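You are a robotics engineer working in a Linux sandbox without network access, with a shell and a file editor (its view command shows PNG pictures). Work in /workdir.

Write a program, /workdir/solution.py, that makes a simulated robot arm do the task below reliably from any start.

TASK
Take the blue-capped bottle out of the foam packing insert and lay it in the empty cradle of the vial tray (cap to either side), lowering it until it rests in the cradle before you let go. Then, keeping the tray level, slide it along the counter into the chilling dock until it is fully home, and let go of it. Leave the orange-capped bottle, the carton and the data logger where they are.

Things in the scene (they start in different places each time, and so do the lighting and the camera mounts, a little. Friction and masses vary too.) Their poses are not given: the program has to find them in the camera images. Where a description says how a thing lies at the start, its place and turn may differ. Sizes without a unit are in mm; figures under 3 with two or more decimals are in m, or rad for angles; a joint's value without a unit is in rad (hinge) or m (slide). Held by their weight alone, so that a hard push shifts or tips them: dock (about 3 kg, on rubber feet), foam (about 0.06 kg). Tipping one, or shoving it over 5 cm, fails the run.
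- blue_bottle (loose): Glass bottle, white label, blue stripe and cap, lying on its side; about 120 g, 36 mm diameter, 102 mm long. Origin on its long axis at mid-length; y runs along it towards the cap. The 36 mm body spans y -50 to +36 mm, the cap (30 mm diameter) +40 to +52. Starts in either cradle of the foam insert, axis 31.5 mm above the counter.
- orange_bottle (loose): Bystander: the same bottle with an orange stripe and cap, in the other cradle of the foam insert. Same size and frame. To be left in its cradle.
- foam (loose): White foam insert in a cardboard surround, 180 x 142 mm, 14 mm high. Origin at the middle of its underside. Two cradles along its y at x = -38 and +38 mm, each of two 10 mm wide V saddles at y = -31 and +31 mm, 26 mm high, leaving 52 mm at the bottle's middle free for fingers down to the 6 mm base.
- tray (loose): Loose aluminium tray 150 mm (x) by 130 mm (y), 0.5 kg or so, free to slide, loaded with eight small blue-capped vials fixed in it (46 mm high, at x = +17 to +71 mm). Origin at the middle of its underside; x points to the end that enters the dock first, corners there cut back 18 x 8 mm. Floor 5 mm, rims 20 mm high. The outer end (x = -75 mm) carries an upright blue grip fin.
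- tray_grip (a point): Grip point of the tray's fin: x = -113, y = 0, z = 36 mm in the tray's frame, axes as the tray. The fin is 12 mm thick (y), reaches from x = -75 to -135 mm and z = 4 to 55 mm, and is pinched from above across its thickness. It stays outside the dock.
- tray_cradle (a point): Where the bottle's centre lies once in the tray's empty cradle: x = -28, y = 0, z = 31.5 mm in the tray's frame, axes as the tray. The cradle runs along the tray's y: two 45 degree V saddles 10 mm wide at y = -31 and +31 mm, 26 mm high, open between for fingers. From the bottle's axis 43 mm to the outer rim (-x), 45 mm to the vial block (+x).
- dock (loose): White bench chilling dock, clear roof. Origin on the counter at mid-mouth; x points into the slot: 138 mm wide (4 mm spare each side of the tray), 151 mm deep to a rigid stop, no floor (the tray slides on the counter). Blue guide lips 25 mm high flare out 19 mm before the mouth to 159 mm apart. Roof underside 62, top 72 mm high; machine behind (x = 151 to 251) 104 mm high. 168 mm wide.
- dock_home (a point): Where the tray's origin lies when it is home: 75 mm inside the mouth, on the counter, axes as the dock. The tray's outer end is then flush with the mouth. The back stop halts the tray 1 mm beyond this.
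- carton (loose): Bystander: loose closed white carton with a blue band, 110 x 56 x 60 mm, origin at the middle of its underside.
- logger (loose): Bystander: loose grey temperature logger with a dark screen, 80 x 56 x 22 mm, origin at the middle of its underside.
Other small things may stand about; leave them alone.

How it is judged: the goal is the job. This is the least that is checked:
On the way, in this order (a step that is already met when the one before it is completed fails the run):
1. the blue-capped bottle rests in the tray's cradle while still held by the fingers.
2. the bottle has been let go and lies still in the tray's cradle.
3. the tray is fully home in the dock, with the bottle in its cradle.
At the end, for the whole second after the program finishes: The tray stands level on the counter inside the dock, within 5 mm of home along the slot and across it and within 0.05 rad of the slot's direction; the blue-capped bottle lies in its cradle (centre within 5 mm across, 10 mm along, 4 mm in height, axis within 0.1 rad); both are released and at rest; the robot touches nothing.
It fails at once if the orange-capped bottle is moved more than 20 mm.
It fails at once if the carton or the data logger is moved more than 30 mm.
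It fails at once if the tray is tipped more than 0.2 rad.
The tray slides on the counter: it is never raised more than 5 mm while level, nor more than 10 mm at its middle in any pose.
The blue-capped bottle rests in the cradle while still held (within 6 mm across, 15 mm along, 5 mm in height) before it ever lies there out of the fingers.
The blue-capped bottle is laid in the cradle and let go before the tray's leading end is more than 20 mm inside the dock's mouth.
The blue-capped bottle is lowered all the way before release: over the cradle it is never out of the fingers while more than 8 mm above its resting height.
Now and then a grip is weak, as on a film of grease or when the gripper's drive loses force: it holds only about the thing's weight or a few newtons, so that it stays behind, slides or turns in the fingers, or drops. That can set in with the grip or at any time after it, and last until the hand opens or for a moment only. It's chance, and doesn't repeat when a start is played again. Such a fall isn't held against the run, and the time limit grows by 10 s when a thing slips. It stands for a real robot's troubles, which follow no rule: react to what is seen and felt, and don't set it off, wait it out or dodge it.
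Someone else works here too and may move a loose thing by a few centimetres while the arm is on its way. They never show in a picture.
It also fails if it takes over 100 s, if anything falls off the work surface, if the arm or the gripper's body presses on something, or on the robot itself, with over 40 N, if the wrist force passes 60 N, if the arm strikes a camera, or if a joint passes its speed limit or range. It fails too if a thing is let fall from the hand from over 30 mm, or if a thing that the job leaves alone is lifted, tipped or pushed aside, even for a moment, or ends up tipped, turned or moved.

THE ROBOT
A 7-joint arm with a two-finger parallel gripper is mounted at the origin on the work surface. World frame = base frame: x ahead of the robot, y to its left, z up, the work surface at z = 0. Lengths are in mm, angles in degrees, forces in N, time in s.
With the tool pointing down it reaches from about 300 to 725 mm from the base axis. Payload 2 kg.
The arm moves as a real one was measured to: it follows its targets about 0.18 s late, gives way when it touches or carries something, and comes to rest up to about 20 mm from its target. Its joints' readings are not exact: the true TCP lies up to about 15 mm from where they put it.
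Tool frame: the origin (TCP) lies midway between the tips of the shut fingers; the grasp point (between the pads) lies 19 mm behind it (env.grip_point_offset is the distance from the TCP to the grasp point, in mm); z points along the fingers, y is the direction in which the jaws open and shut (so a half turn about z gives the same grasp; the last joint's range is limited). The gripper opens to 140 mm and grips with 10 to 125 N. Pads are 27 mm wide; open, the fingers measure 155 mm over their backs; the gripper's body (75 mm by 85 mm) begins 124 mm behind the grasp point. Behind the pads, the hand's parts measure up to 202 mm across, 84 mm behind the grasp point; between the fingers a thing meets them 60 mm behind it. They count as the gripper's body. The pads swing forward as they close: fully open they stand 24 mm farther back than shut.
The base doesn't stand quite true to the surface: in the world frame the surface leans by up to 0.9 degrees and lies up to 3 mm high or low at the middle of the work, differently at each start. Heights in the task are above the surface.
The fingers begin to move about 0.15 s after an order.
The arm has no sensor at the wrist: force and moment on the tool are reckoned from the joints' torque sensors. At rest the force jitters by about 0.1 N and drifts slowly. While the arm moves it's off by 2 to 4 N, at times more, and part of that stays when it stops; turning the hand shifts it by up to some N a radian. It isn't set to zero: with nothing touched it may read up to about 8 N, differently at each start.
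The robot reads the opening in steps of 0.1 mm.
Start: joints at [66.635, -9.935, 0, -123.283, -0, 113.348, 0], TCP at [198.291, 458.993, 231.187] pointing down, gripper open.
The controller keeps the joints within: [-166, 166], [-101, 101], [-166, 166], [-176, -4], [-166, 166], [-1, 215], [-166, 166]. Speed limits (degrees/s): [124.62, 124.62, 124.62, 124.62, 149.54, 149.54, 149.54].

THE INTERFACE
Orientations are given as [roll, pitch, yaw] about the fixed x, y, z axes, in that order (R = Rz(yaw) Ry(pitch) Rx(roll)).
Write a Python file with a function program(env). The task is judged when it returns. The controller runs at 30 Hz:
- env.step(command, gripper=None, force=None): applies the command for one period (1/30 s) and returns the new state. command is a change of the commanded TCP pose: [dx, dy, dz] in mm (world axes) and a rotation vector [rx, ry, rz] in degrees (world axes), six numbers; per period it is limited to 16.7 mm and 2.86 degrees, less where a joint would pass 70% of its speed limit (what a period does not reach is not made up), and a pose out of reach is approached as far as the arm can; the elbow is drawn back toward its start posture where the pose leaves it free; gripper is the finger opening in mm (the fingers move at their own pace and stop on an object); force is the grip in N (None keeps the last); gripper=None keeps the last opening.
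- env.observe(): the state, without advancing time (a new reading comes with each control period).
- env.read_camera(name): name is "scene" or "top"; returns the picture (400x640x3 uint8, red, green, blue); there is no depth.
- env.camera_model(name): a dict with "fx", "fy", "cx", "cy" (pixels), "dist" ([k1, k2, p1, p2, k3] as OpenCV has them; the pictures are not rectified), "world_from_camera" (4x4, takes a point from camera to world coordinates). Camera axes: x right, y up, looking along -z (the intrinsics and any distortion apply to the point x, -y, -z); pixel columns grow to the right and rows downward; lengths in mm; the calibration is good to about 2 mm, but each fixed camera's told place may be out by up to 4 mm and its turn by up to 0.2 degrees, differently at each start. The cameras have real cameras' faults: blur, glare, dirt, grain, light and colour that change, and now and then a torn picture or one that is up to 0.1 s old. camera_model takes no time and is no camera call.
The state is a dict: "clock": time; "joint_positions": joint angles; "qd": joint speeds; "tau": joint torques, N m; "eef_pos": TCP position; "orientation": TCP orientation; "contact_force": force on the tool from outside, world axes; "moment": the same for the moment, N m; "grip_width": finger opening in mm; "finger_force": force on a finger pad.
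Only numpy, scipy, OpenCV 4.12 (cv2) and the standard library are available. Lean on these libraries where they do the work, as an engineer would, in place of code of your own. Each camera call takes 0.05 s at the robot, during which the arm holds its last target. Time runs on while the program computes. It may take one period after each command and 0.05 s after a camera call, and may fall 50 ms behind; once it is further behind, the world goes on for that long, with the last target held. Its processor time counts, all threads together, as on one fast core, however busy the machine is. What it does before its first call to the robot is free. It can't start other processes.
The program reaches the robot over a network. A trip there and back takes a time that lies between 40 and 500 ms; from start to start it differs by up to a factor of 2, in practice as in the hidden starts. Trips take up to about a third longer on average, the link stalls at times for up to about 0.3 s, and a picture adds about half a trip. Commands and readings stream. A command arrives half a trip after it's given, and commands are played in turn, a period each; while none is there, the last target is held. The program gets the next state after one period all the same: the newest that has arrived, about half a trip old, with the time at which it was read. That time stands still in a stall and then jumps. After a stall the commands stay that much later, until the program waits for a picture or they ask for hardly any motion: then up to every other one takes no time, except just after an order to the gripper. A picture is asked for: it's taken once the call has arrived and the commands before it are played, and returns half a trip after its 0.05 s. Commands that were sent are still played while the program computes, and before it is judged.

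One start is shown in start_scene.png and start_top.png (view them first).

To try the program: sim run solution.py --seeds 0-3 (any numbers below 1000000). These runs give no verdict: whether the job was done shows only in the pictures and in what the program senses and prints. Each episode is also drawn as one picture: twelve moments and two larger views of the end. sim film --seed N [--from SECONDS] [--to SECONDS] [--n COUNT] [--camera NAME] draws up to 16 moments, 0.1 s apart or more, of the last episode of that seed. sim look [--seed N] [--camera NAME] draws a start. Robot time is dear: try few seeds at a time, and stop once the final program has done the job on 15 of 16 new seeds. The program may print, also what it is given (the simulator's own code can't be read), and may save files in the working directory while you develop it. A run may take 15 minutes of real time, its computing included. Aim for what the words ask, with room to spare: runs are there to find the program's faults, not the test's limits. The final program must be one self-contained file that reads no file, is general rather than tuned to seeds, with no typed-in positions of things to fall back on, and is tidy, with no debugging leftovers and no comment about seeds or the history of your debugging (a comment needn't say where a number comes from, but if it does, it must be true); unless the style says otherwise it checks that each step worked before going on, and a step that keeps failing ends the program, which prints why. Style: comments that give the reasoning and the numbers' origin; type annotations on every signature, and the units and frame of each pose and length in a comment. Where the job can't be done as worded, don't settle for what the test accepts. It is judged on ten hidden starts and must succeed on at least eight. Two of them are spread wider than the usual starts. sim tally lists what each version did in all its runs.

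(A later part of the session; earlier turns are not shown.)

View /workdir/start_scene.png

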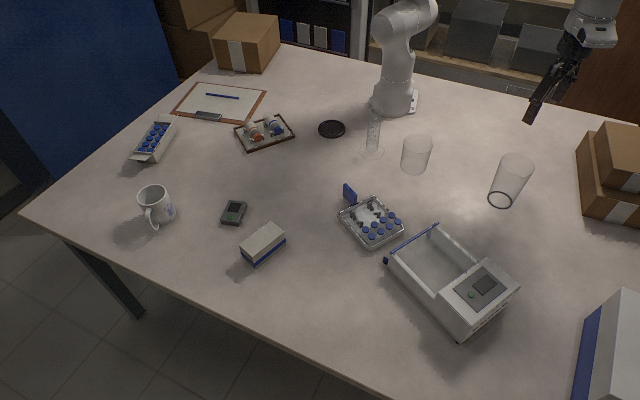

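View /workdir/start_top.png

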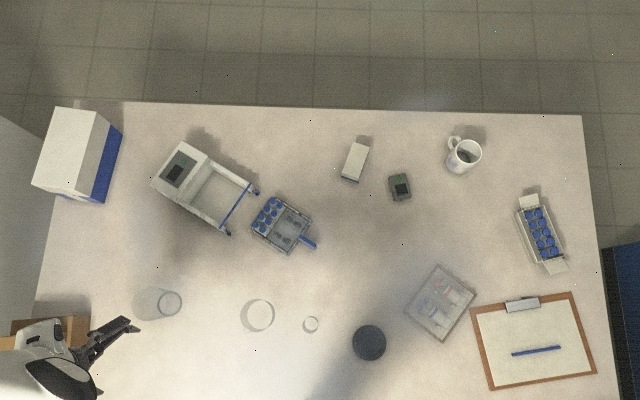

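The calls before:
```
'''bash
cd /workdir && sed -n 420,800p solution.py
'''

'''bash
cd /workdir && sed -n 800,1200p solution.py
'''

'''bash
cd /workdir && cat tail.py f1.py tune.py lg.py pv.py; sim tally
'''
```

```text

class HandEye:
    """The fingertips' place in the counter frame less their place in the arm frame, in mm.

    It is linear in a few small unknowns, which a Kalman filter estimates from single components of
    it: two from each picture of the fingertips, the vertical one from each touch.
    """
    # The unknowns' spreads: the joints' offsets (degrees; in trials the wrist's were the largest),
    # the camera's place (mm) and turn (degrees), and the counter's height (mm) and two slopes.
    SPREADS = np.array([0.35, 0.35, 0.35, 0.35, 0.8, 0.6, 0.1, 3, 3, 3, 0.15, 0.15, 0.15, 2, 0.008, 0.008])

    def __init__(self, camera: Camera) -> None:
        self.camera = camera
        self.unknowns = np.zeros(len(self.SPREADS))
        self.covariance = np.diag(self.SPREADS ** 2)

    def effects(self, joints: Array) -> Array:
        """How each unknown displaces the fingertips at these joint angles."""
        tcp, jacobian = kinematics(joints)
        ray = tcp - self.camera.position
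        # Taking the counter for z = 0 slides everything along the camera's rays. Its height is
        # reckoned at the middle of the arm's reach.
        lean = np.outer(ray / ray[2], [1, tcp[0] - np.mean(REACH), tcp[1]])
        return np.c_[jacobian[:3], np.eye(3), np.radians(np.cross(np.eye(3), ray)).T, lean]

    def add(self, joints: Array, direction: Array, value: float, noise: float) -> None:
        """Take in a measurement (mm, with its noise) of the offset along a unit vector."""
        row = direction @ self.effects(joints)
        gain = self.covariance @ row / (row @ self.covariance @ row + noise ** 2)
        self.unknowns = self.unknowns + gain * (value - row @ self.unknowns)
        self.covariance = self.covariance - np.outer(gain, row @ self.covariance)

    def offset(self, joints: Array) -> Array:
        return self.effects(joints) @ self.unknowns


def eased(seconds: float) -> Array:
    """A move's share done at each period; it starts and ends at rest and peaks at 1.5 times its mean speed."""
    time = np.linspace(0, 1, round(seconds * RATE) + 1)[1:]
    return time * time * (3 - 2 * time)


class Arm:
    """Moves the tool, pointing down, in the arm frame.

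    Friction holds each joint back by a fixed angle, worth up to 10 mm at the fingertips, so the
    command leads each joint by that much in the direction it is to move. The error that is left is
    integrated into a trim; but only along axes whose goal has stood still for as long as the
    readings lag, since elsewhere the error is mere delay.
    """
    # Fitted to recorded moves: the joints' dead bands (degrees, each way) and the hand's sag (mm).
    # Joints 1, 3 and 5 get no lead: they share the sideways motion with the elbow's own drift, so
    # which way each of them will turn cannot be told from the goal.
    DEAD_BAND = np.array([0.0, 0.22, 0.0, 0.33, 0.0, 1.0, 1.0])
    SAG = 4.5
    LEAD_GAIN = 4.0  # a reversal is made up within half a dead band of travel
    LAG = 0.5  # s from a command to the reading that shows it: the arm's own lag and the network's
    TRIM_RATE = 1.2  # 1/s: well below 1 / LAG, so that the loop stays damped
    # Turns within the wrist's dead band are let be: chasing them swings the fingertips about.
    TRIM_IGNORES = np.array([0, 0, 0, 1.2, 1.2, 1.0])  # mm and degrees
    TRIM_LIMIT = np.array([20, 20, 20, 3, 3, 5])  # mm and degrees

    def __init__(self, env: Any) -> None:
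        self.env = env
        self.state = env.observe()
        self.goal = self.position  # TCP, mm
        self.yaw = float(self.state["orientation"][2])  # degrees, not wrapped: it follows joint 7
        self.trim = np.zeros(6)  # mm, and a rotation vector in degrees
        self.trimmed = np.ones(6)  # 0 for an axis that is left to yield to a contact
        self.lead = np.zeros(7)  # degrees per joint
        self.last_aim = self.aim
        self.sent = (self.position, self.rotation)
        self.goals: deque[Array] = deque(maxlen=round(self.LAG * RATE))  # x, y, z, yaw
        self.trail: deque[Array] = deque([self.position] * 5, maxlen=5)  # the latest readings
        self.opening = self.width  # mm

    @property
    def position(self) -> Array:
        return np.array(self.state["eef_pos"], float)

    @property
    def rotation(self) -> Rotation:
        return Rotation.from_euler("xyz", self.state["orientation"], degrees=True)

    @property
    def joints(self) -> Array:
        return np.array(self.state["joint_positions"], float)

    @property
    def force(self) -> Array:
        return np.array(self.state["contact_force"], float)

    @property
    def width(self) -> float:
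        return float(self.state["grip_width"])

    @property
    def goal_rotation(self) -> Rotation:
        return Rotation.from_euler("xz", [180, self.yaw], degrees=True)

    @property
    def error(self) -> Array:
        """Goal less reading: mm, and a rotation vector in degrees."""
        return np.r_[self.goal - self.position, (self.goal_rotation * self.rotation.inv()).as_rotvec(degrees=True)]

    @property
    def aim(self) -> Array:
        """What steers the lead, laid out like the trim; the trim counts less, or the two would hunt."""
        return np.r_[self.goal, 0, 0, self.yaw] + 0.6 * self.trim

    def joints_at(self, point: Array) -> Array:
        """About the joint angles (degrees) that the arm will have with the TCP at a point (mm)."""
        joints = self.joints
        for _ in range(8):
            tcp, jacobian = kinematics(joints)
            way = point - tcp
            joints = joints + np.linalg.pinv(jacobian) @ np.r_[way / max(1.0, np.linalg.norm(way) / 150), 0, 0, 0]
        return joints

    def steady_error(self) -> Array:
        """The error (mm, degrees) along the axes on which the goal has lately stood still."""
        travel = np.array(self.goals) - self.goals[-1]
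        squares, axes = np.linalg.eigh(travel[:, :3].T @ travel[:, :3] / len(travel))
        still = axes[:, squares < 0.7 ** 2]
        error = self.error
        return np.r_[still @ still.T @ error[:3], error[3:5], error[5] * (np.ptp(travel[:, 3]) < 0.6)]

    def tick(self, trim: bool = True) -> bool:
        """Run one period; True if it brought a new reading (a stalled link repeats its last)."""
        jacobian = kinematics(self.joints)[1]
        wanted, self.last_aim = np.linalg.pinv(jacobian) @ (self.aim - self.last_aim), self.aim
        self.lead = np.clip(self.lead + self.LEAD_GAIN * wanted, -self.DEAD_BAND, self.DEAD_BAND)
        extra = self.trim + jacobian @ self.lead
        position = self.goal + extra[:3] + self.SAG * UP
        rotation = Rotation.from_rotvec(extra[3:], degrees=True) * self.goal_rotation
        step = np.r_[position - self.sent[0], (rotation * self.sent[1].inv()).as_rotvec(degrees=True)]
        # Stay within the controller's limits per period, since it would drop the excess.
        step /= max(1.0, np.linalg.norm(step[:3]) / 14.0, np.linalg.norm(step[3:]) / 2.8)
        self.sent = (self.sent[0] + step[:3], Rotation.from_rotvec(step[3:], degrees=True) * self.sent[1])
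        self.goals.append(np.r_[self.goal, self.yaw])
        clock = self.state["clock"]
        self.state = self.env.step(step, gripper=self.opening, force=GRIP)
        if self.state["clock"] <= clock:
            return False
        self.trail.append(self.position)
        if trim:
            error = np.clip(self.steady_error(), -6, 6)  # more is a stall of the link, or a contact
            error -= np.clip(error, -self.TRIM_IGNORES, self.TRIM_IGNORES)
            change = self.TRIM_RATE / RATE * self.trimmed * error
            self.trim = np.clip(self.trim + change, -self.TRIM_LIMIT, self.TRIM_LIMIT)
        return True

    def wait(self, seconds: float, trim: bool = True) -> None:
        for _ in range(round(seconds * RATE)):
            self.tick(trim)

    def rest(self) -> None:
        """Wait until the arm has caught up with its commands and stands still, as for a picture."""
        self.wait(0.3, trim=False)
        for _ in range(RATE):
            if np.linalg.norm(self.trail[-1] - self.trail[0]) < 1.0:
                return
            self.tick(trim=False)

    def settle(self, tolerance: Sequence[float], seconds: float) -> None:
        """Trim for at most seconds, until within tolerance: mm along the tool's x, y and z, degrees of yaw."""
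        for _ in range(round(seconds * RATE)):
            # Judged where it is heading too, or it would pass for settled on its way through the goal.
            error = self.error
            errors = self.goal_rotation.inv().apply([error[:3], error[:3] - 2 * (self.trail[-1] - self.trail[0])])
            if np.all(np.abs(np.c_[errors, [error[5]] * 2]) < tolerance):
                return
            self.tick()

    def swing(self, goal: Array, yaw: float) -> None:
        """Travel to a goal (mm, degrees) on an arc about the base, clear of what stands close to it."""
        start, end = (np.array([np.hypot(*p[:2]), bearing(p), p[2], a])
                      for p, a in ((self.goal, self.yaw), (goal, yaw)))
        _, sweep, _, turn = end - start
        distance = np.linalg.norm(goal - self.goal)
        # Mean speeds, in mm/s and degrees/s, whose peaks stay within the controller's limits;
        # the last is joint 7's.
        seconds = max(distance / 230, abs(sweep) / 35, abs(turn) / 54, abs(sweep - turn) / 64)
        for share in eased(max(seconds, 0.1, np.sqrt(distance / 250))):  # short moves: 1.5 m/s^2 at most
            radius, angle, z, self.yaw = start + share * (end - start)
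            self.goal = np.array([radius * np.cos(np.radians(angle)), radius * np.sin(np.radians(angle)), z])
            self.tick()

    def line(self, goal: Array, speed: float, yaw: float | None = None, guard: float | None = None) -> bool:
        """Move straight to a goal (mm, degrees) at a mean speed (mm/s).

        With a guard, waits for the arm to arrive; it stops, and returns False, if the way is
        barred by more than that many newtons.
        """
        start, start_yaw, start_force = self.goal, self.yaw, self.force
        turn = 0.0 if yaw is None else yaw - start_yaw
        way = unit(goal - start)
        shares = eased(max(0.2, np.linalg.norm(goal - start) / speed, abs(turn) / 15))
        for share in shares if guard is None else np.r_[shares, np.ones(10)]:
            self.goal, self.yaw = start + share * (goal - start), start_yaw + share * turn
            self.tick()
            if guard is not None and (start_force - self.force) @ way > guard:
                self.ease(way)
                return False
        return True

    def feel(self, way: Array, distance: float, speed: float, threshold: float, trim: bool = True) -> bool:
        """Creep along a unit vector for up to distance (mm) at speed (mm/s); True if something stops it.

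        The force reading errs by 2 to 4 N in motion, so a rise by threshold (N) only counts once
        the tool has also all but stopped.
        """
        start_force = self.force
        for _ in range(round(distance / speed * RATE)):
            self.goal = self.goal + way * speed / RATE
            self.tick(trim)
            stopped = (self.trail[-1] - self.trail[-4]) @ way < 0.3 * speed * 3 / RATE
            if (start_force - self.force) @ way > (threshold if stopped else threshold + 8):
                return True
        return False

    def ease(self, way: Array, press: float = 0.0) -> None:
        """Take back the command along a unit vector to press mm past the tool (about 1 N per mm)."""
        self.goal = self.goal - way * (self.error[:3] @ way)
        self.trim[:3] += way * (press - self.trim[:3] @ way)
        self.last_aim = self.aim  # no motion is meant, so the lead stays as it is

    def relax(self) -> None:
        """Command the pose that the tool has, so that it does not spring aside when it lets go."""
        self.goal, self.yaw = self.position, self.yaw - self.error[5]
        self.trim, self.trimmed = np.r_[0.0, 0.0, 0.0, -self.error[3:]], np.ones(6)
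        self.lead, self.last_aim = np.zeros(7), self.aim

    def set_fingers(self, opening: float) -> None:
        """Order an opening (mm) and wait until the fingers have reached it or stopped on something."""
        self.opening = opening
        start = self.width
        widths: deque[float] = deque(maxlen=5)
        for period in range(int(2.5 * RATE)):
            if self.tick(trim=False):
                widths.append(self.width)
            under_way = abs(self.width - start) > 2 or period > RATE
            if abs(self.width - opening) < 0.5 or (under_way and len(widths) == 5 and np.ptp(widths) < 0.25):
                return

    def jaw_yaws(self, yaw: float, point: Array, spare: float = 20.0) -> list[float]:
        """The yaws (degrees) for one grasp at a point that leave joint 7 some degrees spare, nearest first."""
        # With the tool down, joint 7 is the bearing less the yaw; its range is 166 degrees each way.
        options = [bearing(point) + wrap(yaw + half - bearing(point)) for half in (0, 180)]
        return sorted((y for y in options if abs(y - bearing(point)) < 166 - spare), key=lambda y: abs(y - self.yaw))


# --------------------------------------------------------------------------------------- job

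def retry(step: Callable[[], bool], complaint: str, tries: int = TRIES) -> None:
    """Repeat a step until it reports success, or give up the job."""
    if not any(step() for _ in range(tries)):
        raise Failed(complaint)


class Job:
    """The steps of the task. Poses and points are in the counter frame, in mm and degrees."""

    def __init__(self, env: Any) -> None:
        self.env = env
        self.arm = Arm(env)
        self.cameras = {name: Camera(env.camera_model(name)) for name in ("scene", "top")}
        self.hand_eye = HandEye(self.cameras["scene"])
        self.parking = (self.arm.goal, self.arm.yaw)  # arm frame; both cameras see past the arm here
        self.at: dict[Model, Pose] = {}  # where each thing was last seen
        self.in_hand = Pose(np.zeros(3), 0.0)  # the held thing, in a level frame at the TCP with the hand's yaw
        self.first_views: list[Picture] = []
        self.first_bottle = self.in_hand
        self.spot_views: list[Picture] = []

    def run(self) -> None:
        self.arm.opening = 0.0  # shut, for the two touches
        self.arm.tick()
        retry(self.find_things, "the tray, the dock, the foam and the bottle cannot all be seen")
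        retry(self.touch_tray, "the tray's floor is not met where it should be")
        retry(self.touch_counter, "the counter is not met where it should be")
        retry(lambda: self.pick_bottle() and self.lay_bottle() and self.check_bottle(),
              "the bottle could not be brought into the tray's cradle", TRIES + 2)
        retry(self.dock_tray, "the tray will not go home")

    def say(self, text: str) -> None:
        print(f"{self.arm.state['clock']:5.1f} s  {text}")

    # ---- what is known

    def hand(self) -> Pose:
        """The tool frame."""
        arm = self.arm
        return Pose(arm.position + self.hand_eye.offset(arm.joints), arm.yaw - arm.error[5], 180.0)

    def to_arm(self, point: Array) -> Array:
        """The reading (mm, arm frame) that puts the fingertips at a point."""
        return point - self.hand_eye.offset(self.arm.joints_at(point))

    def holds(self, thickness: float) -> bool:
        """Whether the fingers are shut on something about that thick (mm)."""
        return abs(self.arm.width - thickness) < 5

    def note_grip(self, thing: Pose) -> None:
        hand = self.hand().level
        self.in_hand = Pose(hand.to_own(thing.origin), wrap(thing.yaw - hand.yaw), thing.roll)

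    def note_fresh_grip(self, thing: Pose) -> None:
        """As note_grip, for a thing seen before the jaws shut, centring it and turning it square."""
        self.note_grip(thing)
        self.in_hand = Pose(self.in_hand.origin * [1, 0, 1], 90.0 * round(self.in_hand.yaw / 90), thing.roll)

    def held(self) -> Pose:
        """Where the held thing is unless it has slipped."""
        return self.hand().level.moved(*self.in_hand.origin, self.in_hand.yaw, self.in_hand.roll)

    def hand_for(self, target: Pose) -> tuple[Array, float]:
        """The fingertips' place and the yaw that bring the held thing to a pose."""
        yaw = self.arm.yaw + wrap(target.yaw - self.in_hand.yaw - self.arm.yaw)
        return Pose(target.origin, yaw).to_counter(-self.in_hand.origin), yaw

    def cradles(self, model: Model) -> list[Pose]:
        return [self.at[model].moved(*place) for place in CRADLES[model]]

    def tray_in_dock(self) -> tuple[float, float, float]:
        """The tray's x and y (mm) and yaw (degrees) in the dock's frame."""
        x, y, _ = self.at[DOCK].to_own(self.at[TRAY].origin)
        return x, y, wrap(self.at[TRAY].yaw - self.at[DOCK].yaw)

    def hand_outline(self) -> list[Solid]:
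        return placed(fingers(self.arm.width, 2.0) + linkage(self.arm.width), self.hand())

    def dock_outline(self) -> list[Solid]:
        """The dock's blue parts, its machine and the wall on the scene camera's side."""
        side = np.sign(self.at[DOCK].to_own(self.cameras["scene"].position)[1])
        walls = [box((151, 251), (-84, 84), (0, 104)), box((0, 151), (side * 69, side * 84), (0, 68))]
        return placed([s for s in DOCK.solids if s.shade] + walls, self.at[DOCK])

    def tray_outline(self) -> list[Solid]:
        """The tray's blue parts."""
        return placed([s for s in TRAY.solids if s.shade], self.at[TRAY])

    def clutter(self, model: Model, pose: Pose) -> list[Solid]:
        """The parts of other things that hide a thing at a pose, or share its colour."""
        if model is DOCK:
            return self.tray_outline() + placed(BOTTLE_OUTLINE, self.cradles(TRAY)[0])
        bottles = [s for place in CRADLES[model] for s in placed(BOTTLE_OUTLINE, pose.moved(*place))]
        return bottles + self.dock_outline() if model is TRAY and DOCK in self.at else bottles

    # ---- looking

    def look(self, name: str = "scene", frames: int = 1) -> Picture:
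        """A picture; the median of three frames has less grain and is rid of a torn one."""
        rgb = np.median([self.env.read_camera(name) for _ in range(frames)], 0).astype(np.uint8)
        self.arm.state = self.env.observe()
        return Picture(self.cameras[name], rgb)

    def find_things(self) -> bool:
        views = self.first_views = self.spot_views = [self.look("scene", 3), self.look("top")]
        for model in (TRAY, DOCK, FOAM):
            # The dock's bar looks alike from both sides, but the tray's leading end points into the
            # slot. The foam is the same after half a turn.
            yaws = (np.arange(0, 360, 4) if model is TRAY else np.arange(0, 180, 4) if model is FOAM
                    else self.at[TRAY].yaw + np.arange(-88, 89, 4))
            rough = search_everywhere(views, model, yaws)
            pose, match = refine(views[0], model, rough, self.clutter(model, rough))
            self.say(f"{model.name} at {pose.origin[:2].round()} mm, {pose.yaw:.1f} degrees, match {match:.2f}")
            if match < GOOD_MATCH:
                return False
            self.at[model] = pose
        bottle = seated_bottle(views[0], self.cradles(FOAM), [])
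        if bottle is not None:
            self.at[BOTTLE] = self.first_bottle = bottle
        return bottle is not None

    def remeasure(self, picture: Picture, model: Model, hidden: Sequence[Solid] = ()) -> None:
        """Update where a thing stands, taking further pictures if the given one does not show it well."""
        hidden = [*hidden, *self.hand_outline()]
        last = replace(self.at[model], origin=self.at[model].origin * [1, 1, 0])
        for _ in range(TRIES):
            pose, match = track(picture, model, last, hidden + self.clutter(model, last))
```

```text
            pose, match = track(picture, model, last, hidden + self.clutter(model, last))
            if np.linalg.norm(pose.origin - last.origin) > 5:  # what lies in it has moved with it
                pose, match = refine(picture, model, pose, hidden + self.clutter(model, pose))
            if match > GOOD_MATCH:
                self.at[model] = pose
                return
            picture = self.look(frames=3)
        raise Failed(f"the {model.name} is lost from sight")

    def measure_hand(self, picture: Picture, spread: int) -> bool:
        """Find the fingertips, trying starts up to spread (mm) from where they should be; tell HandEye."""
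        hand, width = self.hand(), self.arm.width
        across = picture.camera.across(hand.origin)

        def fitted(start: Array) -> tuple[Array, float]:
            def tool(p: Array) -> Pose:
                return replace(hand, origin=hand.origin + (start + p) @ across)

            shift, match = fit([picture], "dark", lambda p: placed(fingers(width), tool(p)), 2,
                               placed(linkage(width), tool(np.zeros(2))))
            return start + shift, match

        starts = product(range(-spread, spread + 1, 10), repeat=2)
        shift, _ = max((fitted(np.array(start, float)) for start in starts), key=lambda found: found[1])
        shift, match = fitted(shift)  # once more, with the linkage masked where it really is
        # A wide search needs a clearer match than one that only confirms what is known.
        if match < (0.8 if spread else 0.7) or np.linalg.norm(shift) > 2 * spread + 8:
            return False
        offset = hand.origin + shift @ across - self.arm.position
        for direction in across:
            # 0.5 mm against the bare counter; clutter behind the fingers lowers the match and blurs it.
            self.hand_eye.add(self.arm.joints, direction, offset @ direction, 0.4 + 5 * (1 - match))
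        return True

    def sight_hand(self, spread: int) -> Picture:
        """Measure the fingertips as measure_hand does, insisting; returns the picture."""
        for tried in range(TRIES):
            picture = self.look(frames=3 if tried else 1)
            if self.measure_hand(picture, 10 if tried else spread):
                return picture
            self.arm.line(self.arm.goal + 20 * UP, 60)  # for a different background
            self.arm.rest()
        raise Failed("the fingertips cannot be seen")

    def sight_bottle(self, picture: Picture) -> Pose | None:
        """The bottle, if it lies in a cradle of the thing it was last seen on, or where it was."""
        last, hidden = self.at[BOTTLE], self.hand_outline()
        for model in CRADLES:
            if np.linalg.norm(self.at[model].origin - last.origin) < 100:
                self.remeasure(picture, model)
                seated = seated_bottle(picture, self.cradles(model), hidden)
                if seated is not None:
                    return seated
        pose, match = refine(picture, BOTTLE, last, hidden)
        return pose if match > GOOD_MATCH + 0.1 and np.linalg.norm(pose.origin - last.origin) < 8 else None

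    def seek_bottle(self) -> None:
        """Move the arm aside and search both views for the bottle, wherever it has come to lie."""
        self.rise(HOVER)
        self.arm.swing(np.r_[self.arm.goal[:2], self.parking[0][2]], self.arm.yaw)
        self.arm.swing(self.parking[0], self.arm.jaw_yaws(self.arm.yaw, self.parking[0])[0])
        self.arm.rest()
        retry(self.find_loose_bottle, "the bottle cannot be found again")
        self.say(f"the bottle is at {self.at[BOTTLE].origin.round()} mm")

    def find_loose_bottle(self) -> bool:
        views = [self.look("scene", 3), self.look("top")]
        for model in CRADLES:
            self.remeasure(views[0], model)
        pose = seated_bottle(views[0], self.cradles(FOAM) + self.cradles(TRAY), [])
        if pose is None:
            for view, first in zip(views, self.first_views):  # blank all that is blue but is not the bottle
                old = cv2.dilate(first.maps["blue"], np.ones((3, 3)))
                old[first.covered(placed(BOTTLE_OUTLINE, self.first_bottle))] = 0
                view.maps["new blue"] = np.maximum(view.maps["blue"] - old, 0) * ~view.covered(self.tray_outline())
            pose, match = max((self.triangulate(views, height) for height in (BOTTLE_RADIUS, 45.0)),
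                              key=lambda found: found[1])
            if match < GOOD_MATCH:
                return False
        self.at[BOTTLE] = pose
        return True

    def triangulate(self, views: Sequence[Picture], height: float) -> tuple[Pose, float]:
        """The loose bottle's pose, searched for at about a height (mm), and its match."""
        loose = replace(BOTTLE, colour="new blue")
        pose, match = refine(views[0], loose, search_everywhere(views, loose, np.arange(0, 360, 10), height))
        for model, half_size in ((FOAM, (90, 71)), (TRAY, (75, 65))):
            beneath = self.at[model]
            if np.all(np.abs(beneath.to_own(pose.origin)[:2]) < np.add(half_size, 15)):
                # Height and tilt are unknown here and take both cameras. First shift the top one
                # to agree with the scene camera about the thing beneath.
                rough = search(views[1:], model, beneath.origin, (24, 24), np.array([beneath.yaw]))
                views[1].camera.position += beneath.origin - refine(views[1], model, rough)[0].origin
                shift, match = fit(views, loose.colour, lambda p: placed(loose.solids, pose.moved(*p)), 5)
                return pose.moved(*shift), match
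        return pose, match if height == BOTTLE_RADIUS else 0.0  # on the counter it can only lie flat

    # ---- moving

    def rise(self, height: float, speed: float = 110.0) -> None:
        """Go straight up, at speed (mm/s), until the fingertips are at a height (mm)."""
        goal = self.arm.goal
        self.arm.line(np.r_[goal[:2], max(goal[2], height - self.hand_eye.offset(self.arm.joints)[2])], speed)

    def hover(self, point: Array, yaw: float, height: float = HOVER) -> None:
        """Bring the fingertips to rest at a height (mm) above a point."""
        if not REACH[0] - 20 < np.hypot(*point[:2]) < REACH[1] + 20:
            raise Failed(f"{point[:2].round()} mm is out of reach")
        goal = self.to_arm(np.r_[point[:2], height])
        if self.arm.goal[2] > goal[2] + 70:  # from the parking place: stay high over the dock and the glassware
            self.arm.swing(np.r_[goal[:2], self.arm.goal[2]], yaw)
        self.arm.swing(goal, yaw)
        self.arm.rest()

    def descend(self, tips: Array, yaw: float, speed: float) -> bool:
        """Line up above a place for the fingertips and go down to it at speed (mm/s); False if blocked."""
        goal = self.to_arm(tips)
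        self.arm.swing(np.r_[goal[:2], self.arm.goal[2]], yaw)
        self.arm.settle((4.0, 3.0, np.inf, 2.5), 2.0)
        return self.arm.line(goal, speed, guard=10)

    def touch(self, point: Array, doubt: float) -> bool:
        """From just above a point of a level surface, feel for its height, known to within doubt (mm)."""
        arm = self.arm
        met = arm.feel(-UP, self.hand().origin[2] - point[2] + doubt + 25, 22, 4)
        met = met and abs(self.hand().origin[2] - point[2]) < doubt + 3
        if met:
            self.hand_eye.add(arm.joints, UP, point[2] - arm.position[2], 0.4)
        arm.ease(-UP)
        return met

    def let_go(self, opening: float) -> None:
        """Open the fingers to opening (mm) and lift them clear."""
        self.arm.relax()
        self.arm.set_fingers(opening)
        self.rise(HOVER, 90)

    # ---- calibrating the hand

    def touch_tray(self) -> bool:
        """Measure the hand in all three directions at the tray, whose floor is level and known to be bare."""
        floor = self.at[TRAY].to_counter(TRAY_FLOOR)
        # Shut, and turned as for the fin, the fingers have 18 mm to spare each side between the saddles.
        # From 130 mm they show against the counter beyond the tray's rim.
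        self.hover(floor, self.arm.jaw_yaws(self.at[TRAY].yaw, floor)[0], 130.0)
        self.remeasure(self.sight_hand(10), TRAY)
        floor = self.at[TRAY].to_counter(TRAY_FLOOR)
        doubt = 20.0  # mm: the readings' error, the counter's lean and the camera's error together
        met = self.descend(floor + doubt * UP, self.arm.yaw, 100) and self.touch(floor, doubt)
        self.rise(HOVER)
        return met

    def touch_counter(self) -> bool:
        """Measure the hand in all three directions on the bare counter beside the foam."""
        bottle = self.at[BOTTLE]
        spot = bare_spot(self.spot_views, bottle.origin + 100 * unit(self.at[TRAY].origin - bottle.origin))
        self.arm.swing(self.to_arm(spot + HOVER * UP), self.arm.jaw_yaws(bottle.yaw + 90, bottle.origin)[0])
        doubt = 15.0  # mm: a lean of 0.9 degrees and the readings' drift, over the way from the tray
        met = self.descend(spot + (doubt + 3) * UP, self.arm.yaw, 100)
        if met:
            self.arm.rest()
            self.sight_hand(0)
            met = self.touch(spot, doubt)
        self.rise(HOVER, 130)
        if met:
            self.say(f"the fingertips are {self.hand_eye.offset(self.arm.joints).round(1)} mm from their reading")
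        else:
            self.spot_views = [self.look()]
        return met

    # ---- the bottle

    def pick_bottle(self) -> bool:
        """Grip the bottle about its middle and lift it; False if it is not firmly in the hand."""
        arm = self.arm
        on_tray = np.linalg.norm(self.at[BOTTLE].origin - self.at[TRAY].origin) < 100
        arm.opening = opening = TRAY_OPENING if on_tray else WIDE_OPENING
        self.hover(self.at[BOTTLE].origin, arm.jaw_yaws(self.at[BOTTLE].yaw + 90, self.at[BOTTLE].origin)[0])
        arm.set_fingers(opening)
        picture = self.look()
        self.measure_hand(picture, 0)
        bottle = self.sight_bottle(picture) or self.sight_bottle(self.look(frames=3))
        if bottle is None:
            self.say("the bottle is not where it was")
            self.seek_bottle()
            return False
        self.at[BOTTLE] = bottle
        # Tips 17.5 mm below the axis put it near the pads' middle and stay 8 mm above the foam's base.
        tips = np.r_[bottle.origin[:2], max(bottle.origin[2] - 17.5, 4.0)]
        for cradle in self.cradles(FOAM) + self.cradles(TRAY):
            if np.linalg.norm(cradle.origin - bottle.origin) < 15:  # meet it halfway, to clear the saddles
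                tips[:2] = (cradle.origin[:2] + bottle.origin[:2]) / 2
        if self.descend(tips, arm.jaw_yaws(bottle.yaw + 90, tips, 6)[0], 45):
            arm.settle((2.5, 1.2, 2.5, 2.0), 2.5)  # the jaws shove the foam by what is left across them
        elif self.hand().origin[2] > bottle.origin[2] - 5:
            self.say("the fingers met something on the way down to the bottle")
            self.rise(HOVER)
            return False
        arm.set_fingers(0.0)
        self.note_fresh_grip(bottle)
        if self.holds(2 * BOTTLE_RADIUS) and arm.state["finger_force"] > GRIP / 3 and self.lift_bottle():
            return True
        self.say("no firm grip on the bottle: letting go")
        self.let_go(opening)
        return False

    def lift_bottle(self) -> bool:
        """Lift the gripped bottle and see whether it came along; if it is slipping, put it back."""
        arm, gripped_at = self.arm, self.arm.goal
        self.rise(HOVER, 75)
        arm.rest()
        shift = cap_shift(self.look(), self.held(), self.hand_outline())
        if not self.holds(2 * BOTTLE_RADIUS):
            return False
        # A firm grip shows up to about 4 mm. The cap goes unseen if it is behind the hand.
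        self.say("bottle lifted" + ("" if shift is None else f", its cap {shift[0]:.1f} mm from where it should be"))
        if shift is None or shift[0] < 6:
            return True
        if arm.line(gripped_at + 20 * UP, 70, guard=8):
            arm.feel(-UP, 35, 20, 4)
        return False

    def lay_bottle(self) -> bool:
        """Carry the bottle to the tray, seat it and let go; False if it drops first."""
        arm, cradle = self.arm, self.cradles(TRAY)[0]
        # With the cap towards the scene camera, the hand does not hide how the bottle is seated.
        to_camera = bearing(self.cameras["scene"].position - cradle.origin)
        self.hover(cradle.origin, min(arm.jaw_yaws(cradle.yaw + 90, cradle.origin),
                                      key=lambda yaw: abs(wrap(yaw + self.in_hand.yaw + 90 - to_camera))))
        retry(lambda: not self.holds(2 * BOTTLE_RADIUS) or self.seat_bottle(), "the bottle will not seat in the tray")
        if self.holds(2 * BOTTLE_RADIUS):
            self.let_go(TRAY_OPENING)
            return True
        self.say("the bottle has dropped")
        self.seek_bottle()
        return False

    def seat_bottle(self) -> bool:
        """From above the cradle, lower the bottle until it rests there; if it does not, lift it again."""
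        arm = self.arm
        self.remeasure(self.look(), TRAY, placed(BOTTLE_OUTLINE, self.held()))
        cradle = self.cradles(TRAY)[0]
        seat = replace(cradle, yaw=arm.jaw_yaws(cradle.yaw + 90, cradle.origin, 6)[0] + self.in_hand.yaw)
        tips, yaw = self.hand_for(seat)
        # Stop 8 mm short, then feel the rest without trimming, so that the V saddles centre the bottle.
        if self.descend(tips + 8 * UP, yaw, 50):
            arm.settle((2.0, 2.5, np.inf, 2.0), 1.5)
            self.press_down(4)
        if self.hand().origin[2] > tips[2] + 3 and self.holds(2 * BOTTLE_RADIUS):
            # It has slid or tilted in the fingers. Pressed in a light grip, it comes level.
            arm.opening = 2 * BOTTLE_RADIUS - 0.4
            arm.wait(0.6, trim=False)
            self.press_down(3)
        shift = cap_shift(self.look(), seat, self.hand_outline())
        if not self.holds(2 * BOTTLE_RADIUS):
            return True  # it has gone, and lay_bottle deals with that
        height = self.hand().origin[2] - tips[2]
        _, along, aside = shift or (0.0, 0.0, abs(height))
        self.say(f"bottle down: hand {height:.1f} mm high, cap {along:.1f} mm along and {aside:.1f} mm aside")
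        # The hand stays high over a seated bottle that has slid down the pads; then the cap tells.
        down = abs(height) < 3 or (height > 0 and aside < 3)
        if down and abs(along) < 6.5:
            self.at[BOTTLE] = seat
            return True
        arm.ease(-UP)
        arm.set_fingers(0.0)
        if down:
            self.note_fresh_grip(seat.moved(0, along))
        self.rise(self.hand().origin[2] + 25 if down else HOVER, 75)
        arm.rest()
        return False

    def press_down(self, threshold: float) -> None:
        """Lower the bottle until the force has risen by threshold (N), and keep it lightly pressed."""
        self.arm.feel(-UP, 40, 14, threshold, trim=False)
        self.arm.ease(-UP, 6)
        self.arm.wait(0.3, trim=False)

    def check_bottle(self) -> bool:
        """Go on to the fin, and see from there that the bottle lies in the cradle."""
        picture = self.hover_at_fin()
        bottle = seated_bottle(picture, self.cradles(TRAY), self.hand_outline())
        if bottle is None:
            self.seek_bottle()
        else:
            self.at[BOTTLE] = bottle
        off = self.cradles(TRAY)[0].to_own(self.at[BOTTLE].origin)
        self.say(f"the bottle lies {off.round(1)} mm from the cradle's middle")
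        seated = bool(np.all(np.abs(off) < (4, 8, 4)))
        if seated and bottle is None:
            self.hover_at_fin()
        return seated

    # ---- the tray

    def hover_at_fin(self) -> Picture:
        """Bring the open fingers above the fin, and measure the hand, the tray and the dock."""
        self.arm.opening = FIN_OPENING
        grip = self.at[TRAY].to_counter(TRAY_GRIP)
        # Of the two yaws, the one that leaves joint 7 most room for turning the tray.
        self.hover(grip, min(self.arm.jaw_yaws(self.at[TRAY].yaw, grip), key=lambda yaw: abs(yaw - bearing(grip))))
        picture = self.look()
        self.measure_hand(picture, 0)
        self.remeasure(picture, TRAY)
        self.remeasure(picture, DOCK)
        return picture

    def slide_tray(self, x: float, y: float, yaw: float, speed: float) -> bool:
        """Slide the gripped tray to a pose in the dock's frame at speed (mm/s); False if it is blocked."""
        tips, hand_yaw = self.hand_for(self.at[DOCK].moved(x, y, yaw=yaw))
        # The tray's friction is about 3 N; the dock's feet hold several times that.
        free = self.arm.line(self.to_arm(tips), speed, hand_yaw, guard=13)
        self.at[TRAY] = self.held()
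        return free

    def line_up_tray(self) -> bool:
        """Bring the gripped tray onto the slot's axis; False if it slips in the fingers or is blocked."""
        for tried in range(TRIES):
            x, y, yaw = self.tray_in_dock()
            # Once well inside, the walls keep it in line. Outside, its cut corners and the lips
            # allow 18 mm each way, and push_home still takes out the error that was measured.
            if x > -45 or (tried and abs(y) < 7 and abs(y + 75 * np.radians(yaw)) < 9 and abs(yaw) < 3.5):
                return True
            # Turn it only where its corners clear the lips, which stand out 19 mm, by 6 mm.
            clear = -75 - 19 - 6 - 57 * abs(np.sin(np.radians(yaw)))
            if x > clear + 4 and not self.slide_tray(clear, y, yaw, 40):
                return False
            if not self.slide_tray(np.clip(x, -125, clear), 0, 0, 40):
                return False
            self.arm.settle((5.0, 2.5, np.inf, 2.0), 0.8)
            self.at[TRAY] = expected = self.held()
            picture = self.look()
            self.remeasure(picture, TRAY)
            self.remeasure(picture, DOCK)
            self.say("lined up: %.1f, %.1f mm, %.1f degrees in the dock's frame" % self.tray_in_dock())
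            slid = np.linalg.norm((self.at[TRAY].to_counter(TRAY_GRIP) - expected.to_counter(TRAY_GRIP))[:2])
            if slid > 7 or abs(wrap(self.at[TRAY].yaw - expected.yaw)) > 4:
                return False
            self.note_grip(self.at[TRAY])
        return False

    def push_home(self) -> None:
        """Slide the lined-up tray in, creeping the last of the way until the back stop is felt."""
        way = self.at[DOCK].axes[:, 0]
        if self.tray_in_dock()[0] < -95:  # take out what error is left before it reaches the mouth
            tips, yaw = self.hand_for(self.at[DOCK].moved(self.tray_in_dock()[0] + 8, 0))
            self.arm.line(self.to_arm(tips), 40, yaw)
        if self.tray_in_dock()[0] > HOME_X - 8 or self.slide_tray(HOME_X - 4, 0, 0, 55):
            self.arm.feel(way, 28, 12, 5)
        self.arm.ease(way, 5)
        self.arm.wait(0.2, trim=False)
        self.at[TRAY] = self.held()

    def dock_tray(self) -> bool:
        """From above the fin: grip it, slide the tray in, let go and look; True if it is home."""
        arm = self.arm
        tips = self.at[TRAY].to_counter(TRAY_GRIP) - UP * self.env.grip_point_offset
        if self.descend(tips, arm.jaw_yaws(self.at[TRAY].yaw, tips, 6)[0], 70):
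            arm.settle((4.0, 3.0, 4.0, 2.0), 1.0)
            arm.set_fingers(0.0)
            self.note_fresh_grip(self.at[TRAY].moved(*TRAY_GRIP[:2]))
            self.in_hand = self.in_hand.moved(-TRAY_GRIP[0], 0)
            self.at[TRAY] = self.held()
            # Lean on the tray with a few newtons instead of holding a height, so that it follows
            # the counter and is never lifted.
            arm.trimmed[2] = 0.0
            arm.ease(-UP, 5)
            if self.holds(FIN_THICKNESS) and arm.state["finger_force"] > GRIP / 3 and self.line_up_tray():
                self.push_home()
            else:
                self.say("the tray does not follow the hand: gripping it afresh")
        self.let_go(FIN_OPENING)
        picture = self.hover_at_fin()
        x, y, yaw = self.tray_in_dock()
        self.say(f"let go: the tray is {x - HOME_X:.1f} mm along, {y:.1f} mm across and {yaw:.1f} degrees from home")
        # The walls hold it to 4 mm across, better than the picture tells.
        home = x > HOME_X - 3 and abs(y) < 7 and abs(yaw) < 2.5
        if home and seated_bottle(picture, self.cradles(TRAY), self.hand_outline() + self.dock_outline()) is None:
            self.say("the bottle cannot be made out under the dock's roof")
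        return home


def program(env: Any) -> None:
    try:
        Job(env).run()
        print("done")
    except Failed as reason:
        print(f"stopped: {reason}")
```

```text


_program = program
def program(env):
    import pickle, os, traceback
    global track
    log=[];pics=[];box={}
    class P:
        grip_point_offset=env.grip_point_offset
        def observe(s): return env.observe()
        def camera_model(s,n): return env.camera_model(n)
        def read_camera(s,n):
            im=env.read_camera(n); j=box['j']; pics.append((n,im,env.observe(),{m.name:(p.origin,p.yaw) for m,p in j.at.items()})); return im
        def step(s,c,gripper=None,force=None):
            j=box['j']; a=j.arm
            if 'fault' in globals(): gripper,force=fault(j,gripper,force)
            st=env.step(c,gripper=gripper,force=force)
            log.append((st,a.goal.copy(),a.yaw,a.trim.copy(),gripper,force)); return st
    class J(Job):
        def measure_hand(s,p,sp):
            h=s.hand().origin; r=super().measure_hand(p,sp); print(f"{s.arm.state['clock']:5.1f}      hand",r,h.round(),(s.hand().origin-h).round(1)); return r
        def descend(s,tips,yaw,speed):
            n=len(log); r=super().descend(tips,yaw,speed); a=s.arm
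            E=np.array([a.goal_rotation.inv().apply(a.goal-l[0]['eef_pos']) for l in log[n:] if l[0]['eef_pos'][2]<60]+[[0,0,0]])
            print(f"{a.state['clock']:5.1f}      descend",r,'wander',np.abs(E[:,:2]).max(0).round(1)); return r
        def note_fresh_grip(s,t):
            a=s.arm; print(f"{a.state['clock']:5.1f}      gripped err",a.goal_rotation.inv().apply(a.error[:3]).round(1),a.error[3:].round(1),round(a.width,1),round(a.state['finger_force'])); super().note_fresh_grip(t)
    ot=track
    def tr(p,m,l,h):
        r=ot(p,m,l,h); print('           track',m.name,l.to_own(r[0].origin).round(1)[:2],round(r[0].yaw-l.yaw,1),round(r[1],2)); return r
    track=tr
    try:
        box['j']=J(P()); box['j'].run(); print('DONE')
    except Exception: print(traceback.format_exc()[-900:])
    finally: track=ot
    k=1+max(int(f[3:-4]) for f in os.listdir('d') if f.startswith('run') and f[3].isdigit())
    pickle.dump((log,pics,env.camera_model('scene'),env.camera_model('top')),open(f'd/run{k}.pkl','wb')); print('saved',k)
_st={}
def fault(j,g,f):
    # test rig: let the bottle go in mid-carry, once
    a=j.arm;t=a.state['clock']
    if 't' not in _st and j.holds(36) and a.position[2]>70 and a.position[1]>-170 and a.position[1]<0: _st['t']=t
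    return (60. if 't' in _st and t<_st['t']+.7 else g),f
from fitarm import *
import sys
from multiprocessing import Pool
class Env:
    def __init__(s,rng,p,yaw):
        q=np.array([5.,10,-12,-120,1,130,-7-yaw]);s.p=p.copy();s.R=R.from_euler('xz',[180,yaw],degrees=True)
        for i in range(12): q=ikstep(q,s.p,s.R,0,0)
        s.q=q.copy();s.qc=q.copy();s.t=0;s.d=np.array([.23,.25,.21,.34,1.13,.85,1.2])*rng.uniform(.7,1.35,7);s.a=1-np.exp(-1/30/np.array([.03,.05,.02,.09,.05,.115,.05]))
        s.buf=[s.st()]*rng.integers(10,16);s.L=[];s.sag=np.array([0,.42,0,-.05,0,.34,0])*rng.uniform(.6,1.4)
    def st(s):
        p,r,_=fk(s.q);return dict(clock=s.t,eef_pos=p,orientation=r.as_euler('xyz',degrees=True),joint_positions=s.q.copy(),grip_width=56.,contact_force=np.zeros(3))
    def observe(s): return s.buf[0]
    def step(s,c,**k):
        s.p=s.p+c[:3];s.R=R.from_rotvec(c[3:],degrees=True)*s.R;s.qc=ikstep(s.qc,s.p,s.R,.5,np.array([0,0,1,0,1,0,0]))
        e=s.qc+s.sag-s.q;s.q+=s.a*(e-np.clip(e,-s.d,s.d));s.t+=1/30;s.buf=s.buf[1:]+[s.st()];s.L.append(s.buf[-1]['eef_pos']);return s.buf[0]
    def pause(s,n):
        for i in range(n): s.step(np.zeros(6))
def make(v):
    class A(S.Arm):
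        DEAD_BAND=np.array(v['db']);TRIM_RATE=1.;LAG=v['lag'];LEAD_GAIN=v['lg']
        def steady_error(s):
            e=super().steady_error();e=e-np.clip(e,-np.array(v['dz']),v['dz']);mv=np.linalg.norm(s.goals[0][:3]-s.goals[-1][:3])>10
            return e*np.r_[[v['kp']*(v['mv'] if mv else 1)]*3,[v['kr']]*3]
        def tick(s,trim=True):
            q=s.joints;J=S.kinematics(q)[1];s.lead=np.clip(s.lead+s.LEAD_GAIN*(np.eye(7)-np.linalg.pinv(J)@J)@(-v['k']/30*q*[0,0,1,0,1,0,0]),-s.DEAD_BAND,s.DEAD_BAND);return super().tick(trim)
        @property
        def aim(s): return np.r_[s.goal,0,0,s.yaw]+s.trim*v['tf']
    return A
def trial(a):
    v,seed=a;rng=np.random.default_rng(seed);yaw=rng.choice([-90,70])+rng.uniform(-25,25);p=np.array([rng.uniform(430,560),-130,20.]);env=Env(rng,p,yaw);A=make(v)(env)
    A.line(A.goal+[0,0,70],130);g=np.array([rng.uniform(400,600),rng.uniform(-400,-250),90.]);A.swing(g,yaw);A.rest();env.pause(20);A.state=env.observe();t=env.t
    g=g+np.r_[rng.normal(0,2,2),0];A.swing(g,yaw);A.settle((4,4,np.inf,2),2);n=len(env.L);A.line(g-[0,0,76],v['sp'],guard=10);A.settle(v['tol'],2.5);t=env.t-t;A.wait(.9,False)
    P=np.array(env.L[n:]);e=A.error;return np.hypot(*(P[P[:,2]<52,:2]-g[:2]).T).max(),*abs(A.goal_rotation.inv().apply(e[:3])),np.hypot(*e[3:5]),abs(e[5]),t
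B=dict(k=0,sp=60,db=[0,.22,0,.33,0,1,1],lag=.5,lg=4,dz=[0]*6,kp=1.3,kr=1.3,mv=1,tf=1,tol=(2.5,1.2,2.5,1.2))
T=(2.5,1.2,2.5,1.8);Z=[0,0,0,.8,.8,.8]
V={'now':{},'lag.6':dict(lag=.6),'tf0':dict(tf=0),'kr0':dict(kr=0,tol=T),'dz':dict(dz=Z,tol=T),'dz mv.4':dict(dz=Z,tol=T,mv=.4),'dz tf0':dict(dz=Z,tol=T,tf=0),'dz tf.4':dict(dz=Z,tol=T,tf=.4),
'dz mv.4 db':dict(dz=Z,tol=T,mv=.4,db=[.2,.24,.18,.33,0,.85,1]),'dz mv.4 db lg12':dict(dz=Z,tol=T,mv=.4,db=[.2,.24,.18,.33,0,.85,1],lg=12,tf=.2),'dz lg12':dict(dz=Z,tol=T,lg=12,tf=.2,db=[0,.24,0,.33,0,.85,1]),'kp.9':dict(dz=Z,tol=T,kp=.9,lag=.6),'nolead':dict(dz=Z,tol=T,db=[0]*7)}
B.update(dz=Z,tol=T)
if len(sys.argv)>1: V=eval(sys.argv[1])
with Pool(4) as P:
    for k,v in V.items():
        r=np.array(P.map(trial,[({**B,**v},s) for s in range(40)]));print(f'{k:18s} mean',r.mean(0).round(1),'max',r.max(0).round(1),flush=True)
import pickle,sys,numpy as np
from scipy.spatial.transform import Rotation as R
np.set_printoptions(suppress=True,linewidth=220,formatter={'float':lambda x:f'{x:6.1f}'})
log=pickle.load(open(f'd/run{sys.argv[1]}.pkl','rb'))[0];a,b,n=float(sys.argv[2]),float(sys.argv[3]),int(sys.argv[4])
for s,g,y,t,gr,f in log[::n]:
    if a<=s['clock']<=b:
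        e=(R.from_euler('xz',[180,y],degrees=True)*R.from_euler('xyz',s['orientation'],degrees=True).inv()).as_rotvec(degrees=True)
        print(f"{s['clock']:5.1f}",s['eef_pos'],'e',g-s['eef_pos'],e,'t',t,'F',s['contact_force'],f"{s['grip_width']:.1f} {s['finger_force']:.0f}")
import solution as S, numpy as np, cv2, pickle, sys
T=[]
for a in sys.argv[1:]:
    k,lo,hi=a.split(':');log,pics,ms,mt=pickle.load(open(f'd/run{k}.pkl','rb'));cam=S.Camera(ms)
    for n,im,st,*_ in pics:
        if n=='scene' and float(lo)<st['clock']<float(hi):
            c=np.maximum(cam.project(st['eef_pos'])[0].astype(int)-[40,32],0)
            t=cv2.resize(np.clip(im[c[1]:c[1]+80,c[0]:c[0]+80,::-1]*1.5,0,255).astype(np.uint8),(400,400),interpolation=cv2.INTER_CUBIC);cv2.putText(t,f"{k} {st['clock']:.1f}",(3,20),0,.7,(0,0,255),2);T.append(t)
T+=[T[0]*0]*(-len(T)%4);cv2.imwrite('z.png',np.vstack([np.hstack(T[i:i+4]) for i in range(0,len(T),4)]))
version 1, cap.py: 1 runs, on seeds 0; peak wrist force 0 N, highest fall 0 mm, largest shift of a thing to be left alone 0 mm
version 2, cap.py: 11 runs, on seeds 1-11; peak wrist force 0 N, highest fall 0 mm, largest shift of a thing to be left alone 0 mm
version 3, ex1.py: 1 runs, on seeds 7; peak wrist force 20 N, highest fall 0 mm, largest shift of a thing to be left alone 0 mm
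version 4, dev.py: 1 runs, on seeds 7; peak wrist force 18 N, highest fall 0 mm, largest shift of a thing to be left alone 2 mm
version 5, dev.py: 3 runs, on seeds 4-6; peak wrist force 10 N, highest fall 0 mm, largest shift of a thing to be left alone 4 mm
version 6, ex2.py: 1 runs, on seeds 7; peak wrist force 2 N, highest fall 0 mm, largest shift of a thing to be left alone 0 mm
version 7, dev.py: 3 runs, on seeds 0,5-6; peak wrist force 12 N, highest fall 0 mm, largest shift of a thing to be left alone 2 mm
version 8, dev.py: 3 runs, on seeds 0,8-9; peak wrist force 13 N, highest fall 0 mm, largest shift of a thing to be left alone 3 mm
version 9, dev.py: 1 runs, on seeds 8; peak wrist force 10 N, highest fall 0 mm, largest shift of a thing to be left alone 2 mm
version 10, devf.py: 2 runs, on seeds 2-3; peak wrist force 18 N, highest fall 52 mm, largest shift of a thing to be left alone 5 mm
The program as it stands hasn't run.
```

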